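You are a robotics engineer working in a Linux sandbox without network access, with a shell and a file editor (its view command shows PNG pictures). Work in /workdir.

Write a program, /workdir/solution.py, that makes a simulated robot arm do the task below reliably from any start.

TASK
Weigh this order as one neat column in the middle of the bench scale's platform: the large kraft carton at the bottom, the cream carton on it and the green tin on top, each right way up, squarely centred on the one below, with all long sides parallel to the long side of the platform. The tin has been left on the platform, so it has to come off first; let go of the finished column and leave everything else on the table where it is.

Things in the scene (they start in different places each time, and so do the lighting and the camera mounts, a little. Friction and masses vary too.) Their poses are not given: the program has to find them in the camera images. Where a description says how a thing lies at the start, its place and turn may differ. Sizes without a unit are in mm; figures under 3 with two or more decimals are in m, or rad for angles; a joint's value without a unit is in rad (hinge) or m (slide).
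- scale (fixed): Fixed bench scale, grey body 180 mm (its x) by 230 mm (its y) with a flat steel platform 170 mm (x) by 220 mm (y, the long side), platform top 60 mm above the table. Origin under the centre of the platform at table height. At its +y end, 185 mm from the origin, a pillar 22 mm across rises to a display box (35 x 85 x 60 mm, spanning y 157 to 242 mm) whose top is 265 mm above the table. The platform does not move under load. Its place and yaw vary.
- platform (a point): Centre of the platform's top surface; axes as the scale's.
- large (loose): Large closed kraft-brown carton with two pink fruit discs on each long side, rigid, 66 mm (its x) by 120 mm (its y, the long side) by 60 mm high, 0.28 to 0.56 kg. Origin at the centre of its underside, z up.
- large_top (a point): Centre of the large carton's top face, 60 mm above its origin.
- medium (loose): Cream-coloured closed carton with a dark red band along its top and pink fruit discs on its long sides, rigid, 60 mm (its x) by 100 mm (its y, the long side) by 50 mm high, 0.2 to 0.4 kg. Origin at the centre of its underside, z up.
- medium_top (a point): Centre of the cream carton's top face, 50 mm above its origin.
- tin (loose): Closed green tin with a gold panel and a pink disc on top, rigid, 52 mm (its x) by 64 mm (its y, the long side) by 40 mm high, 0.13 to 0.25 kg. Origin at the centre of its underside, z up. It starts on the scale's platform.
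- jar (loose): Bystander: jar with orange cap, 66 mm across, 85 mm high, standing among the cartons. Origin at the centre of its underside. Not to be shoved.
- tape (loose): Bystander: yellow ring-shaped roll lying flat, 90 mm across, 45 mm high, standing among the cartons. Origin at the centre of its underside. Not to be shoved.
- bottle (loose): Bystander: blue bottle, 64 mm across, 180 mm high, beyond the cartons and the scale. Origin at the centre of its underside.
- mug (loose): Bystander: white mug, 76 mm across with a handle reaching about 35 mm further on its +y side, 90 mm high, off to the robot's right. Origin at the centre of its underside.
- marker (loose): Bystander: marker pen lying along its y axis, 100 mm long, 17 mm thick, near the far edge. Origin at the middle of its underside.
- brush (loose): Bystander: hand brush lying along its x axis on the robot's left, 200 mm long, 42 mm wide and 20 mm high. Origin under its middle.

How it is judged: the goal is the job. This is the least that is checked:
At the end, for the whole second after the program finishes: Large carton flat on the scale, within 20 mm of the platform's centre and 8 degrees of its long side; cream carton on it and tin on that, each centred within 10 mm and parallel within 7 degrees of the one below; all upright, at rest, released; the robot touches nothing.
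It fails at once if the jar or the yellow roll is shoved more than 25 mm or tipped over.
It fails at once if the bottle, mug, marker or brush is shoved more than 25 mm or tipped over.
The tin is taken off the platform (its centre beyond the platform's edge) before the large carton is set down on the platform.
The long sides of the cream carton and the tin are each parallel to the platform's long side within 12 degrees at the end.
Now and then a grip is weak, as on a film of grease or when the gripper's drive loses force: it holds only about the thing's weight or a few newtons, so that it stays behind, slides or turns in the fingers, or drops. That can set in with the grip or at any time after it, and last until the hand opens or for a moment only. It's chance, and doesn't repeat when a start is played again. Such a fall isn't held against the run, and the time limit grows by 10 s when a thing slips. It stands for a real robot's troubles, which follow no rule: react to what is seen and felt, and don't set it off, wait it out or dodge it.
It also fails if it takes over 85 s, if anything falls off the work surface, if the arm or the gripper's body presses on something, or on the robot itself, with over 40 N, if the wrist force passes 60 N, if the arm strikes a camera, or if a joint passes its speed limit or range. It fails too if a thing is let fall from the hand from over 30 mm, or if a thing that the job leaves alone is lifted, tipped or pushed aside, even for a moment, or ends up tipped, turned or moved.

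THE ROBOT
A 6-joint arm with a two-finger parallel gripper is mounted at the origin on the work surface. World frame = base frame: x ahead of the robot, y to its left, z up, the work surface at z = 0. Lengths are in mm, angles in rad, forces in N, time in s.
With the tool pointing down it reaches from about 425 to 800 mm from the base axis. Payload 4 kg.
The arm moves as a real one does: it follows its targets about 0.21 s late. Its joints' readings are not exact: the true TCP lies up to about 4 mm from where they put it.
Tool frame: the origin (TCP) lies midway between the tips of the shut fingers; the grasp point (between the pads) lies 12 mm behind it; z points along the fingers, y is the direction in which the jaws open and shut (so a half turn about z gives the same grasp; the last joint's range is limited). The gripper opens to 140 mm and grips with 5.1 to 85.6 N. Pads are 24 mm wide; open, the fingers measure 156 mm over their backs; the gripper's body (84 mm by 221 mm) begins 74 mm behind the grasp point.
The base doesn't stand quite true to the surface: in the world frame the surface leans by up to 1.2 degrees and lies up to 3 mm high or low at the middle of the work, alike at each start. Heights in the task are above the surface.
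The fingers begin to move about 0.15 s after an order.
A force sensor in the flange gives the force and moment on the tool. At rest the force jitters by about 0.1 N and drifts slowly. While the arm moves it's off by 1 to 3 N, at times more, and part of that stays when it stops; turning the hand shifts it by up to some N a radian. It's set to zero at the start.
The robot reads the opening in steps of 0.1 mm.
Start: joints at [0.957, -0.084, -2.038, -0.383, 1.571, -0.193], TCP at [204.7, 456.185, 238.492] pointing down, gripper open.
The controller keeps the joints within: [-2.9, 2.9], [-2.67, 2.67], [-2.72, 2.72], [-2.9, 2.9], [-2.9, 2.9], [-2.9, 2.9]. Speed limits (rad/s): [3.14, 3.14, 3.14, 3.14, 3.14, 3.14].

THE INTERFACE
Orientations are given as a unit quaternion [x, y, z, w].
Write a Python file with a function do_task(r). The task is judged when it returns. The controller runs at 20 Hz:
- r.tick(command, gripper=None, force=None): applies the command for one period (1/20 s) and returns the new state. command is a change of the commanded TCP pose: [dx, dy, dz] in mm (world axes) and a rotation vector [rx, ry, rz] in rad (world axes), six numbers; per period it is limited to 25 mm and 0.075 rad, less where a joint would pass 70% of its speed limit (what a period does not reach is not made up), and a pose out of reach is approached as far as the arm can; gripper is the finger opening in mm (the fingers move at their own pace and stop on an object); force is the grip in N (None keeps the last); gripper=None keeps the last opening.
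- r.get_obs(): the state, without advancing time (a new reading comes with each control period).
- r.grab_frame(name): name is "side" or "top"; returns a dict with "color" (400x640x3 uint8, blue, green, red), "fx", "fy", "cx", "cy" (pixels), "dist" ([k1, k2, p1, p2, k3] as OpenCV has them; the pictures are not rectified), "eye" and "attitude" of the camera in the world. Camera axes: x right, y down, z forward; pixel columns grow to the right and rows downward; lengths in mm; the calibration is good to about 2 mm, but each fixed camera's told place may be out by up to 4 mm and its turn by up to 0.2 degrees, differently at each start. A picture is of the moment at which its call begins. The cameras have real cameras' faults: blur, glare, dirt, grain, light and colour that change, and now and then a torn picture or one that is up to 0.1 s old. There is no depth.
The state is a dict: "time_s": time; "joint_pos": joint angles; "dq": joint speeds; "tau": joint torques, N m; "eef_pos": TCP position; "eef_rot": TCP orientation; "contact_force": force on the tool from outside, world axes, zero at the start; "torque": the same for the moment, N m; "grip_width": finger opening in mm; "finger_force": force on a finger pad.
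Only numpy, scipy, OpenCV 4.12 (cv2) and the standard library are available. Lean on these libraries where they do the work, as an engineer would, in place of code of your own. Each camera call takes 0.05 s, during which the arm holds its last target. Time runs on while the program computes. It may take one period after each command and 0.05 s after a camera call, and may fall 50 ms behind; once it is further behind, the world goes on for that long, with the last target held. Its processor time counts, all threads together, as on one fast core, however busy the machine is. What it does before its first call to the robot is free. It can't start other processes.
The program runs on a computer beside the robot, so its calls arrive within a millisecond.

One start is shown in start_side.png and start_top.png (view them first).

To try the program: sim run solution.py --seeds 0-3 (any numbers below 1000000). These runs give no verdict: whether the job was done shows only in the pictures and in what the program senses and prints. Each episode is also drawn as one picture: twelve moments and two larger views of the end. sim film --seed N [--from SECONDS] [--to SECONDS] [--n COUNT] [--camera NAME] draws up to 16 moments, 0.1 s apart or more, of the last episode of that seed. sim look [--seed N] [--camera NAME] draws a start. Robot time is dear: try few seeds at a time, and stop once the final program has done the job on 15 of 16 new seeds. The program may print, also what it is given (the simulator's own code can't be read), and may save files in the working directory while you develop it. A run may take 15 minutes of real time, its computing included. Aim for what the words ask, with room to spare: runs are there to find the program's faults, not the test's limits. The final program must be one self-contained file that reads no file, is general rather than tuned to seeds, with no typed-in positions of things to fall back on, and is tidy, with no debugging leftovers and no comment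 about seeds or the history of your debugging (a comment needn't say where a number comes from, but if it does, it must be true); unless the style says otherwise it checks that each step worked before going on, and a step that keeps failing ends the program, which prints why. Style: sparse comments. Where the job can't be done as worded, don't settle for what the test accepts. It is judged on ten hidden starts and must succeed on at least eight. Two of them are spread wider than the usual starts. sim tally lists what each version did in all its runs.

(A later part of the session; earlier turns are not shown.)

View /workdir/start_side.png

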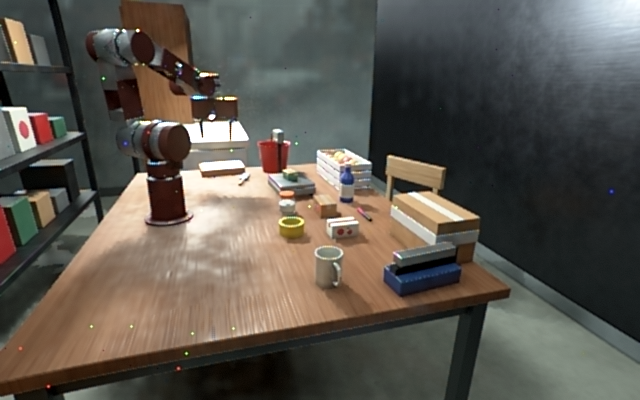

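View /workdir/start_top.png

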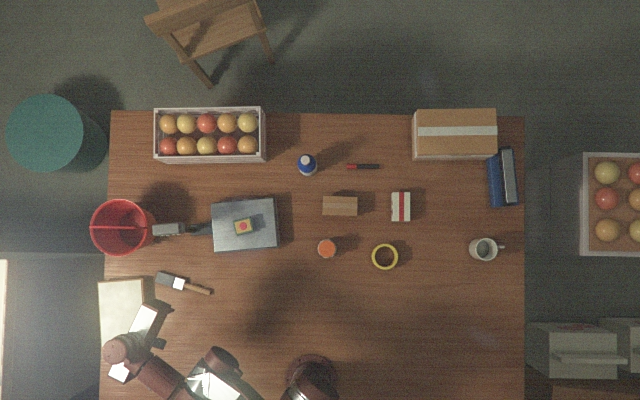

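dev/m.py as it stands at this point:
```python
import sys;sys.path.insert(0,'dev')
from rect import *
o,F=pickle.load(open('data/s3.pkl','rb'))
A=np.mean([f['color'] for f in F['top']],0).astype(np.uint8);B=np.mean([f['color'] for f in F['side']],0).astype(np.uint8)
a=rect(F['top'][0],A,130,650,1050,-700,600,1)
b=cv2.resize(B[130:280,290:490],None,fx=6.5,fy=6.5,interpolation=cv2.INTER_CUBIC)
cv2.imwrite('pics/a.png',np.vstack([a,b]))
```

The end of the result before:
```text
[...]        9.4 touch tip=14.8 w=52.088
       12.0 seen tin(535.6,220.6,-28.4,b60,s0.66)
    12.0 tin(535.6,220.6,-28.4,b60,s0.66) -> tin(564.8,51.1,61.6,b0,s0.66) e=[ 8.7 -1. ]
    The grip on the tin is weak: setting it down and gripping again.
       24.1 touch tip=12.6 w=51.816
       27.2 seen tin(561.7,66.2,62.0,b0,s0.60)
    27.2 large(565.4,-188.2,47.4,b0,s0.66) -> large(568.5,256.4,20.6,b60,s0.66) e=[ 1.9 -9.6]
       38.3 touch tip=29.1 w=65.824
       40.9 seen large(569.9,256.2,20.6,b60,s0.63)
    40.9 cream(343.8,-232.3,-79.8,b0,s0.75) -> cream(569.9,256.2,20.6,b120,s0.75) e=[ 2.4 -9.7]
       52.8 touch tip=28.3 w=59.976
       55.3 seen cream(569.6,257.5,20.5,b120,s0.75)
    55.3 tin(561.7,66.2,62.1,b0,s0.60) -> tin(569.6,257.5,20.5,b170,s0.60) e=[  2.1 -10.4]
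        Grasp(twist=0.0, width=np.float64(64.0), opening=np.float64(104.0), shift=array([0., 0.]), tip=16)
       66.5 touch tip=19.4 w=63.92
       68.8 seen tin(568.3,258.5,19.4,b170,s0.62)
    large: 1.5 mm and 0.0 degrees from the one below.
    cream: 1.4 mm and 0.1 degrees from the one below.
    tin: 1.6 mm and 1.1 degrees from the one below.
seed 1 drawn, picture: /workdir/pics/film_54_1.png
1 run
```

```bash
cd /workdir; cat > dev/t6.py <<'E'
exec(open('dev/t2.py').read().split('def run')[0])
def run(s):
    j=Job(Fake(s)); j.survey(); p=j.parking('tin')
    P=np.stack(np.meshgrid(np.arange(760,260,-2.5),np.arange(580,-380,-2.5),indexing='ij'),-1)
    im=j.view.sample(P,10).clip(0,255).astype(np.uint8)
    cv2.circle(im,(int((580-p.xy[1])/2.5),int((760-p.xy[0])/2.5)),24,(0,255,0),1);return im
with Pool(4) as p: T=p.map(run,range(32))
cv2.imwrite('pics/a.png',np.vstack([np.hstack(T[i:i+4]) for i in range(0,32,4)]))
E
python3 dev/t6.py; sed -n '/^# -* arm/,$p' solution.py; awk 'length>115' solution.py
```

View /workdir/pics/a.png

```text
# ---------------------------------------------------------------- arm

PERIOD = 0.05
SHOULDER_OFFSET, WRIST_RANGE = 95, 2.65
MIN_RADIUS, MAX_RADIUS = 435, 790
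TRAVEL_Z = 290
LOOKOUT = 455 * np.array([np.cos(0.95), np.sin(0.95)])  # here the arm hides nothing from the top camera
GRIP_FORCE = 40
BUMP_FORCE = 18


def pointing_down(yaw):
    return Rotation.from_quat([np.cos(yaw / 2), np.sin(yaw / 2), 0, 0])


def progress(duration, ramp):
    """Share of a move done after each period, with smooth ramps of speed at both ends."""
    t = np.arange(PERIOD / 2, duration, PERIOD)
    speed = np.sin(np.pi / 2 * np.minimum(np.minimum(t, duration - t) / ramp, 1)) ** 2 + 1e-6
    return np.cumsum(speed) / speed.sum()


def arc(start, end, s, bulge=0.0):
    """Points of a path that swings round the base."""
    (r0, a0), (r1, a1) = ((np.hypot(*p), np.arctan2(p[1], p[0])) for p in (start, end))
    radius, angle = r0 + (r1 - r0) * s + bulge * np.sin(np.pi * s), a0 + (a1 - a0) * s
    return np.column_stack([radius * np.cos(angle), radius * np.sin(angle)])


def wrist_yaw(xy, yaw, near):
    """Of the yaws half a turn apart, the one nearest to `near` that the last joint can reach at xy."""
    neutral = np.arctan2(xy[1], xy[0]) - np.arcsin(SHOULDER_OFFSET / np.hypot(*xy))
    options = neutral + wrap(yaw - neutral) + np.pi * np.arange(-1, 2)
    options = options[np.abs(options - neutral) < WRIST_RANGE]
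    return options[np.abs(options - near).argmin()]


class Arm:
    def __init__(self, robot):
        self.robot = robot
        self.state = robot.get_obs()
        self.goal = self.position.copy()
        x_axis = Rotation.from_quat(self.state["eef_rot"]).apply([1, 0, 0])
        self.yaw = np.arctan2(x_axis[1], x_axis[0])
        self.held_width = None

    @property
    def grip_is_weak(self):
        return self.state["finger_force"] < 0.6 * GRIP_FORCE

    @property
    def position(self):
        return np.asarray(self.state["eef_pos"], float)

    @property
    def force(self):
        return np.asarray(self.state["contact_force"], float)

    def tick(self, goal=None, yaw=None, opening=None):
        goal = self.goal if goal is None else np.array(goal, float)
        yaw = self.yaw if yaw is None else yaw
        self.state = self.robot.tick([*(goal - self.goal), 0, 0, yaw - self.yaw], opening, GRIP_FORCE)
        self.goal, self.yaw = goal, yaw
        if self.held_width is not None and self.state["grip_width"] < self.held_width - 8:
            self.held_width = None
            raise Mishap("it slipped out of the fingers")

    def wait(self, seconds):
        for _ in range(round(seconds / PERIOD)):
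            self.tick()

    def move(self, xy=None, z=None, yaw=None, speed=430, ramp=0.35, bulge=0.0, limit=BUMP_FORCE,
             until=lambda: False):
        """Returns whether the move ran to its end."""
        start, start_yaw = self.goal, self.yaw
        xy = start[:2] if xy is None else xy
        rise = 0 if z is None else z - start[2]
        swing = 0 if yaw is None else yaw - start_yaw
        path = arc(start[:2], xy, np.linspace(0, 1, 21), bulge)
        length = np.hypot(20 * np.linalg.norm(np.diff(path, axis=0), axis=1).max(), rise)
        cruise = max(length / speed, abs(swing) / 1.35, PERIOD)
        ramp = min(ramp, np.sqrt(cruise * ramp))
        shares = progress(max(cruise, ramp) + ramp, ramp)
        recent = deque([self.force], maxlen=10)
        for s, point in zip(shares, arc(start[:2], xy, shares, bulge)):
            self.tick([*point, start[2] + s * rise], start_yaw + s * swing)
            if np.linalg.norm(self.force - recent[0]) > limit:
                self.back_off()
                raise Bump("the hand met something")
            if until():
                return False
            recent.append(self.force)
        return True

    def back_off(self):
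        """Take back the part of the command that the arm has not followed yet."""
        stop = self.position
        while (gap := np.linalg.norm(stop - self.goal)) > 1e-6:
            self.tick(self.goal + (stop - self.goal) * min(1, 24 / gap))

    def settle(self):
        """Wait for rest, then trim away sag and whatever the controller did not make up."""
        for _ in range(6):
            self.wait(0.15)
            for _ in range(20):
                if np.abs(self.state["dq"]).max() < 0.012:
                    break
                self.tick()
            shift = self.goal - self.position
            twist = (pointing_down(self.yaw) * Rotation.from_quat(self.state["eef_rot"]).inv()).as_rotvec()
            size = max(np.linalg.norm(shift) / 15, np.linalg.norm(twist) / 0.05)
            self.state = self.robot.tick(list(np.r_[shift, twist] / max(size, 1)))
            if size < 0.35:
                return
            self.wait(0.15)
        raise Mishap("the arm did not reach its pose")

    def grip(self, width):
        self.tick(opening=0)
        widths = []
        for _ in range(50):
            self.tick()
            widths.append(self.state["grip_width"])
            if len(widths) > 6 and np.ptp(widths[-3:]) < 0.25:
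                break
        if abs(widths[-1] - width) > 6:
            raise Mishap(f"the fingers shut to {widths[-1]:.0f} mm, not {width:.0f} mm")
        self.held_width = widths[-1]

    def release(self, opening):
        self.held_width = None
        self.tick(opening=opening)
        for _ in range(30):
            if self.state["grip_width"] > opening - 3:
                return
            self.tick()

    def touch_down(self, lowest, speed=22):
        """Sink until the load is carried from below."""
        recent = [self.force[2]]
        while self.goal[2] > lowest:
            self.tick(self.goal - [0, 0, speed * PERIOD])
            if self.force[2] - np.median(recent[-12:]) > 5:
                self.tick([*self.goal[:2], self.position[2] + 0.8])
                self.wait(0.1)
                return
            recent.append(self.force[2])
        raise Mishap("nothing was felt under the load")


# ---------------------------------------------------------------- planning

TIP_HEIGHT = {"large": 22, "cream": 20, "tin": 16}  # fingertips above the thing's underside
BODY_RISE = 86
BODY = np.array([(x, y) for x in np.linspace(-42, 42, 5) for y in np.linspace(-111, 111, 13)])


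@dataclass
class Grasp:
    twist: float  # tool yaw less the thing's yaw
    width: float
    opening: float
    shift: np.ndarray  # TCP in the thing's frame
    tip: float


def hand_clearance(thing, grasp, obstacles):
    """Least gap between the open hand at this grasp and the obstacles."""
    centre = thing.xy + turn(thing.yaw) @ grasp.shift
    reach = np.linspace(grasp.width / 2 + 4, grasp.opening / 2 + 8, 3)
    fingers = np.array([(x, side * y) for x in (-12, 0, 12) for side in (1, -1) for y in reach])
    z = thing.base + grasp.tip
    gaps = [np.inf]
    for points, bottom in ((fingers, z), (BODY, z + BODY_RISE)):
        points = centre + points @ turn(thing.yaw + grasp.twist).T
        gaps += [max(o.distance(points).min(), bottom - o.top) for o in obstacles]
    return min(gaps)


def choose_grasp(thing, target, obstacles):
    options = []
    for axis, twist in ((0, np.pi / 2), (1, 0.0)):
        width = 2 * thing.half[axis]
        slack = min(thing.half[1 - axis] - 20, 18)
        for gap, along, lift in product((20, 14, 9), (0, 0.5, -0.5, 1, -1), (0, 9)):
            if width + 2 * gap <= 140:
                shift = np.roll([0, along * slack], axis)
                grasp = Grasp(twist, width, width + 2 * gap, shift, TIP_HEIGHT[thing.name] + lift)
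                clearance = min(hand_clearance(t, grasp, obstacles) for t in (thing, target))
                merit = min(clearance, 18) - 0.5 * (20 - gap) - 0.3 * abs(along * slack) - 0.4 * lift - 2 * axis
                options.append((merit, clearance, grasp))
    _, clearance, grasp = max(options, key=lambda option: option[0])
    if clearance < 0:
        raise Failure(f"no room for the hand at the {thing.name}")
    return grasp


def choose_route(thing, target, grasp, obstacles):
    """Bulge of the path and height of the load's underside: short, low and not over other things."""
    s = np.linspace(0, 1, 40)
    radius = np.hypot(*thing.half) + 18
    body = np.array([BODY @ turn(yaw + grasp.twist).T + turn(yaw) @ grasp.shift
                     for yaw in thing.yaw + s * (target.yaw - thing.yaw)])
    options = []
    for bulge in range(-160, 101, 20):
        path = arc(thing.xy, target.xy, s, bulge)
        reach = np.linalg.norm(path, axis=1)
        if bulge and not (min(MIN_RADIUS, *reach[[0, -1]]) <= reach.min() and reach.max() <= MAX_RADIUS):
            continue
        height, overlap = max(thing.base, target.base) + 35, 0.0
        for o in obstacles:
            gap = o.distance(path)
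            if gap.min() < radius:
                height = max(height, o.top + 35)
            elif o.distance(path[:, None] + body).min() < 25:
                height = max(height, o.top + 20 - BODY_RISE - grasp.tip)
            if o.distance(target.xy) > 0 and o.distance(thing.xy) > 0:
                overlap += np.maximum(radius - gap.min(), 0)
        length = np.linalg.norm(np.diff(path, axis=0), axis=1).sum()
        options.append((length + 3 * height + 3 * overlap, bulge, height))
    return min(options)[1:]


def resting_place(thing, grasp, obstacles):
    """The thing set straight down, if bare table or bare platform is all there is under it."""
    scale = next(o for o in obstacles if o.name == "scale")
    radius = np.hypot(*thing.half)
    on_scale = scale.distance(thing.xy) < 10 - radius
    around = [o for o in obstacles if not (on_scale and o is scale)]
    thing = replace(thing, base=scale.top if on_scale else 0.0)
    if all(o.distance(thing.xy) > radius + 15 for o in around) and hand_clearance(thing, grasp, around) > 15:
        return thing
    return None


class Calibration:
    """Offset from camera to arm coordinates, linear in the place, learnt from where things land."""
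    PRIOR = np.tile([6.0, 1.5, 1.5], 2)

    def __init__(self):
        self.rows, self.values, self.weights = [], [], np.zeros(6)

    @staticmethod
    def _basis(xy):
        return np.kron(np.eye(2), [1, *(xy - [(MIN_RADIUS + MAX_RADIUS) / 2, 0]) / 300])

    def to_arm(self, xy):
        return xy + self._basis(xy) @ self.weights

    def learn(self, seen_before, pick, place, seen_after):
        """The jaws centre a thing between them; its offset along the pads is carried over."""
        kept = np.outer(turn(place[2])[:, 0], turn(pick[2])[:, 0])
        self.rows.append(self._basis(seen_after) - kept @ self._basis(seen_before))
        self.values.append(place[:2] + kept @ (seen_before - pick[:2]) - seen_after)
        a, b = np.vstack(self.rows), np.concatenate(self.values)
        self.weights = least_squares(lambda w: np.r_[a @ w - b, w / self.PRIOR], self.weights,
                                     loss="soft_l1", f_scale=2).x


# ---------------------------------------------------------------- the job

TIME_LIMIT, MOVE_TIME = 85, 13
MAX_TRIES = 5


def persist(sighting):
    """Glare and flicker pass, so a failed sighting gets two more pictures."""
    for _ in range(2):
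        with suppress(Failure):
            return sighting()
    return sighting()


class Job:
    def __init__(self, robot):
        self.robot = robot
        self.arm = Arm(robot)
        self.calibration = Calibration()
        self.things = {}
        self.view = None

    def photograph(self, count, low, high):
        self.view = View([self.robot.grab_frame("top") for _ in range(count)], low, high)

    def others(self, name):
        return [t for t in self.things.values() if t.name != name]

    def survey(self):
        self.photograph(12, (250, -700), (1030, 650))
        self.things = {}
        for name in ("crate", "parcel", "scale", "tin", "cream", "bottle", "tape", "jar", "large"):
            def allowed(p):
                if name == "tin":
                    return self.things["scale"].distance(p) < 0
                free = np.linalg.norm(p, axis=-1) < (np.inf if name in PROPS else 900 if name == "bottle" else 830)
                for other in self.things.values():
                    free &= other.distance(p) > 20
                return free

            base = self.things["scale"].top if name == "tin" else 0
            z = 120 if name == "bottle" else base + SIZE[name][2]
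            thing = replace(self.view.search(name, z, allowed), base=base)
            if thing.score >= MIN_SCORE[name]:
                self.things[name] = self.view.refine(thing) if name in LEVELS else thing
            elif name not in PROPS:
                raise Failure(f"the {name} was not found")
        scale = self.things["scale"]
        candidates = [scale.xy + side * 200 * turn(scale.yaw)[:, 1] for side in (1, -1)]
        self.things["display"] = Thing("display", max(candidates, key=self.greyness), scale.yaw)

    def greyness(self, xy):
        patch = xy + np.mgrid[-10:11:5, -10:11:5].T
        blue, _, red = self.view.sample(patch, SIZE["display"][2]).mean(axis=(0, 1))
        return -abs(np.log((blue + 8) / (red + 8)))

    def lower_things(self, name):
        return [self.things[n] for n in LEVELS[:LEVELS.index(name)]]

    def is_covered(self, name):
        thing = self.things[name]
        return any(t.base == thing.top and thing.distance(t.xy) < 0 for t in self.others(name) if t.name in COLUMN)

    def locate(self, name):
        """Find a thing where it is expected, or else anywhere that it could have fallen."""
        view, expected, height = self.view, self.things[name], SIZE[name][2]

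        def near(xy, base, radius):
            found = view.search(name, base + height, lambda p: np.linalg.norm(p - xy, axis=-1) < radius)
            return replace(found, base=base)

        def seated(found):
            """The same match, moved along the line of sight to the highest level that bears it."""
            for lower in sorted(self.lower_things(name), key=lambda t: -t.top):
                xy = view.along_ray(found.xy, found.top, lower.top + height)
                if lower.distance(xy) < 0:
                    return near(xy, lower.top, 9)
            return near(view.along_ray(found.xy, found.top, height), 0.0, 9)

        best = seated(near(expected.xy, expected.base, 30))
        if best.score < 0.85 * expected.score:
            taken = [t for t in self.others(name) if t.name not in LEVELS[:LEVELS.index(name)]]
            found = view.search(name, height + 40, lambda p: np.all([t.distance(p) > 0 for t in taken], axis=0))
            found = seated(replace(found, base=40.0))
            if found.score > max(best.score, MIN_SCORE[name]) + 0.05:
                best = found
        if best.score < MIN_SCORE[name]:
            raise Failure(f"the {name} is not to be seen right way up")
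        return view.refine(best)

    def update(self):
        self.photograph(8, (250, -560), (860, 480))
        for name in reversed(COLUMN):
            if not self.is_covered(name):
                self.things[name] = self.locate(name)

    def look(self):
        arm = self.arm
        arm.move(z=TRAVEL_Z, limit=np.inf)
        arm.move(LOOKOUT, yaw=wrist_yaw(LOOKOUT, arm.yaw, arm.yaw))
        arm.wait(0.15)
        persist(self.update)

    def parking(self, name):
        """A bare spot near by. The quarter turn reveals the camera's offset along both axes."""
        thing = self.things[name]
        points = self.view.along_ray(self.view.grid, View.PLANE, 0)
        reach = np.linalg.norm(points, axis=-1)
        cost = np.linalg.norm(points - thing.xy, axis=-1) + 800 * self.view.clutter(60)
        for other in self.others(name):
            room = 140 if other.top > 100 else 100 if other.name in COLUMN else 80
            cost += 20 * np.maximum(room - other.distance(points), 0)
        hidden = np.linalg.norm(points - LOOKOUT, axis=-1) < 150
        cost[(reach < MIN_RADIUS) | (reach > MAX_RADIUS - 60) | (points[..., 0] < 320) | hidden] = np.inf
        spot = points[np.unravel_index(cost.argmin(), cost.shape)]
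        return replace(thing, xy=spot, yaw=thing.yaw + np.pi / 2, base=0.0)

    def transfer(self, thing, target):
        """Move a thing; returns the tool's x, y and yaw at the grip and at the release."""
        arm = self.arm
        obstacles = self.others(thing.name)
        grasp = choose_grasp(thing, target, obstacles)
        pick_xy = self.calibration.to_arm(thing.xy) + turn(thing.yaw) @ grasp.shift
        if not MIN_RADIUS - 45 < np.hypot(*pick_xy) < MAX_RADIUS + 15:
            raise Failure(f"the {thing.name} is out of reach")
        pick_yaw = wrist_yaw(pick_xy, thing.yaw + grasp.twist, arm.yaw)
        place_yaw = wrist_yaw(target.xy, target.yaw + grasp.twist, pick_yaw)
        target = replace(target, yaw=thing.yaw + place_yaw - pick_yaw)
        place_xy = self.calibration.to_arm(target.xy) + turn(target.yaw) @ grasp.shift
        bulge, height = choose_route(thing, target, grasp, obstacles)

        def refuge():
            """Where to put the load down early because the grip is failing."""
            if not arm.grip_is_weak or np.linalg.norm(arm.goal[:2] - place_xy) < 50:
                return None
            here = replace(thing, xy=thing.xy + arm.goal[:2] - pick_xy, yaw=thing.yaw + arm.yaw - pick_yaw)
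            return resting_place(here, grasp, obstacles)

        try:
            self.pick_up(thing, grasp, pick_xy, pick_yaw, height)
            try:
                if not arm.move(place_xy, yaw=place_yaw, speed=300, ramp=0.5, bulge=bulge, until=refuge):
                    print(f"The grip on the {thing.name} is failing: setting it down on the way.")
                    target = refuge()
            except Bump:
                arm.move(z=arm.goal[2] + 50, speed=200, limit=np.inf)
                arm.move(place_xy, yaw=place_yaw, speed=200, ramp=0.5)
            self.things[thing.name] = target
            arm.move(z=target.base + grasp.tip + 32, speed=200, limit=12)
            arm.settle()
            arm.touch_down(target.base - 15)
        except Mishap:
            if arm.held_width is not None:
                with suppress(Mishap):
                    arm.touch_down(-15, speed=35)
            raise
        finally:
            arm.release(grasp.opening)
        return np.r_[pick_xy, pick_yaw], np.r_[arm.goal[:2], arm.yaw]

    def pick_up(self, thing, grasp, xy, yaw, height):
        arm = self.arm
        arm.tick(opening=grasp.opening)
        arm.move(z=TRAVEL_Z)
        arm.move(xy, yaw=yaw)
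        arm.move(z=thing.top + 30)
        arm.settle()
        for tries_left in (2, 1, 0):
            arm.move(z=thing.base + grasp.tip, speed=80, ramp=0.2, limit=8)
            arm.wait(0.15)
            arm.grip(grasp.width)
            if arm.move(z=height + grasp.tip, speed=200, until=lambda: tries_left and arm.grip_is_weak):
                return
            print(f"The grip on the {thing.name} is weak: setting it down and gripping again.")
            arm.move(z=min(arm.goal[2], thing.base + grasp.tip + 25), speed=300, ramp=0.2, limit=12)
            arm.move(z=thing.base + grasp.tip, speed=80, ramp=0.2, limit=12)
            arm.wait(0.2)
            arm.release(grasp.opening)

    def misplacement(self, name):
        """Distance and angle from the place in the column; infinite when on the wrong support."""
        thing = self.things[name]
        below = self.lower_things(name)[-1]
        if thing.base != below.top:
            return np.inf, np.inf
        return np.linalg.norm(thing.xy - below.xy), np.degrees(abs(wrap(thing.yaw - below.yaw)))

    def next_move(self):
        for level, name in enumerate(COLUMN):
            distance, angle = self.misplacement(name)
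            spare = TIME_LIMIT - self.arm.state["time_s"] - MOVE_TIME * (len(COLUMN) - level)
            slack = 1 if spare > 0 and not self.is_covered(name) else 1.8
            if distance < slack * (7 if name == "large" else 4.5) and angle < slack * 3:
                continue
            below = self.things[LEVELS[level]]
            for upper in reversed(COLUMN[level + 1:]):
                if self.things[upper].base > 0:
                    return self.things[upper], self.parking(upper)
            return self.things[name], replace(self.things[name], xy=below.xy, yaw=below.yaw, base=below.top)
        return None

    def run(self):
        persist(self.survey)
        tries = Counter()
        while move := self.next_move():
            thing, target = move
            tries[thing.name, target.base] += 1
            if tries[thing.name, target.base] > MAX_TRIES:
                raise Failure(f"the {thing.name} is still out of place after {MAX_TRIES} tries")
            try:
                tool_poses = self.transfer(thing, target)
            except Mishap as mishap:
                print(f"Moving the {thing.name}: {mishap}.")
                tool_poses = None
            expected = self.things[thing.name]
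            self.look()
            seen = self.things[thing.name]
            if tool_poses and seen.base == expected.base and np.linalg.norm(seen.xy - expected.xy) < 30:
                self.calibration.learn(thing.xy, *tool_poses, seen.xy)
        for name in COLUMN:
            print("{}: {:.1f} mm and {:.1f} degrees from the one below.".format(name, *self.misplacement(name)))


def do_task(r):
    try:
        Job(r).run()
    except (Failure, Mishap) as reason:
        print(f"Stopped: {reason}.")
```

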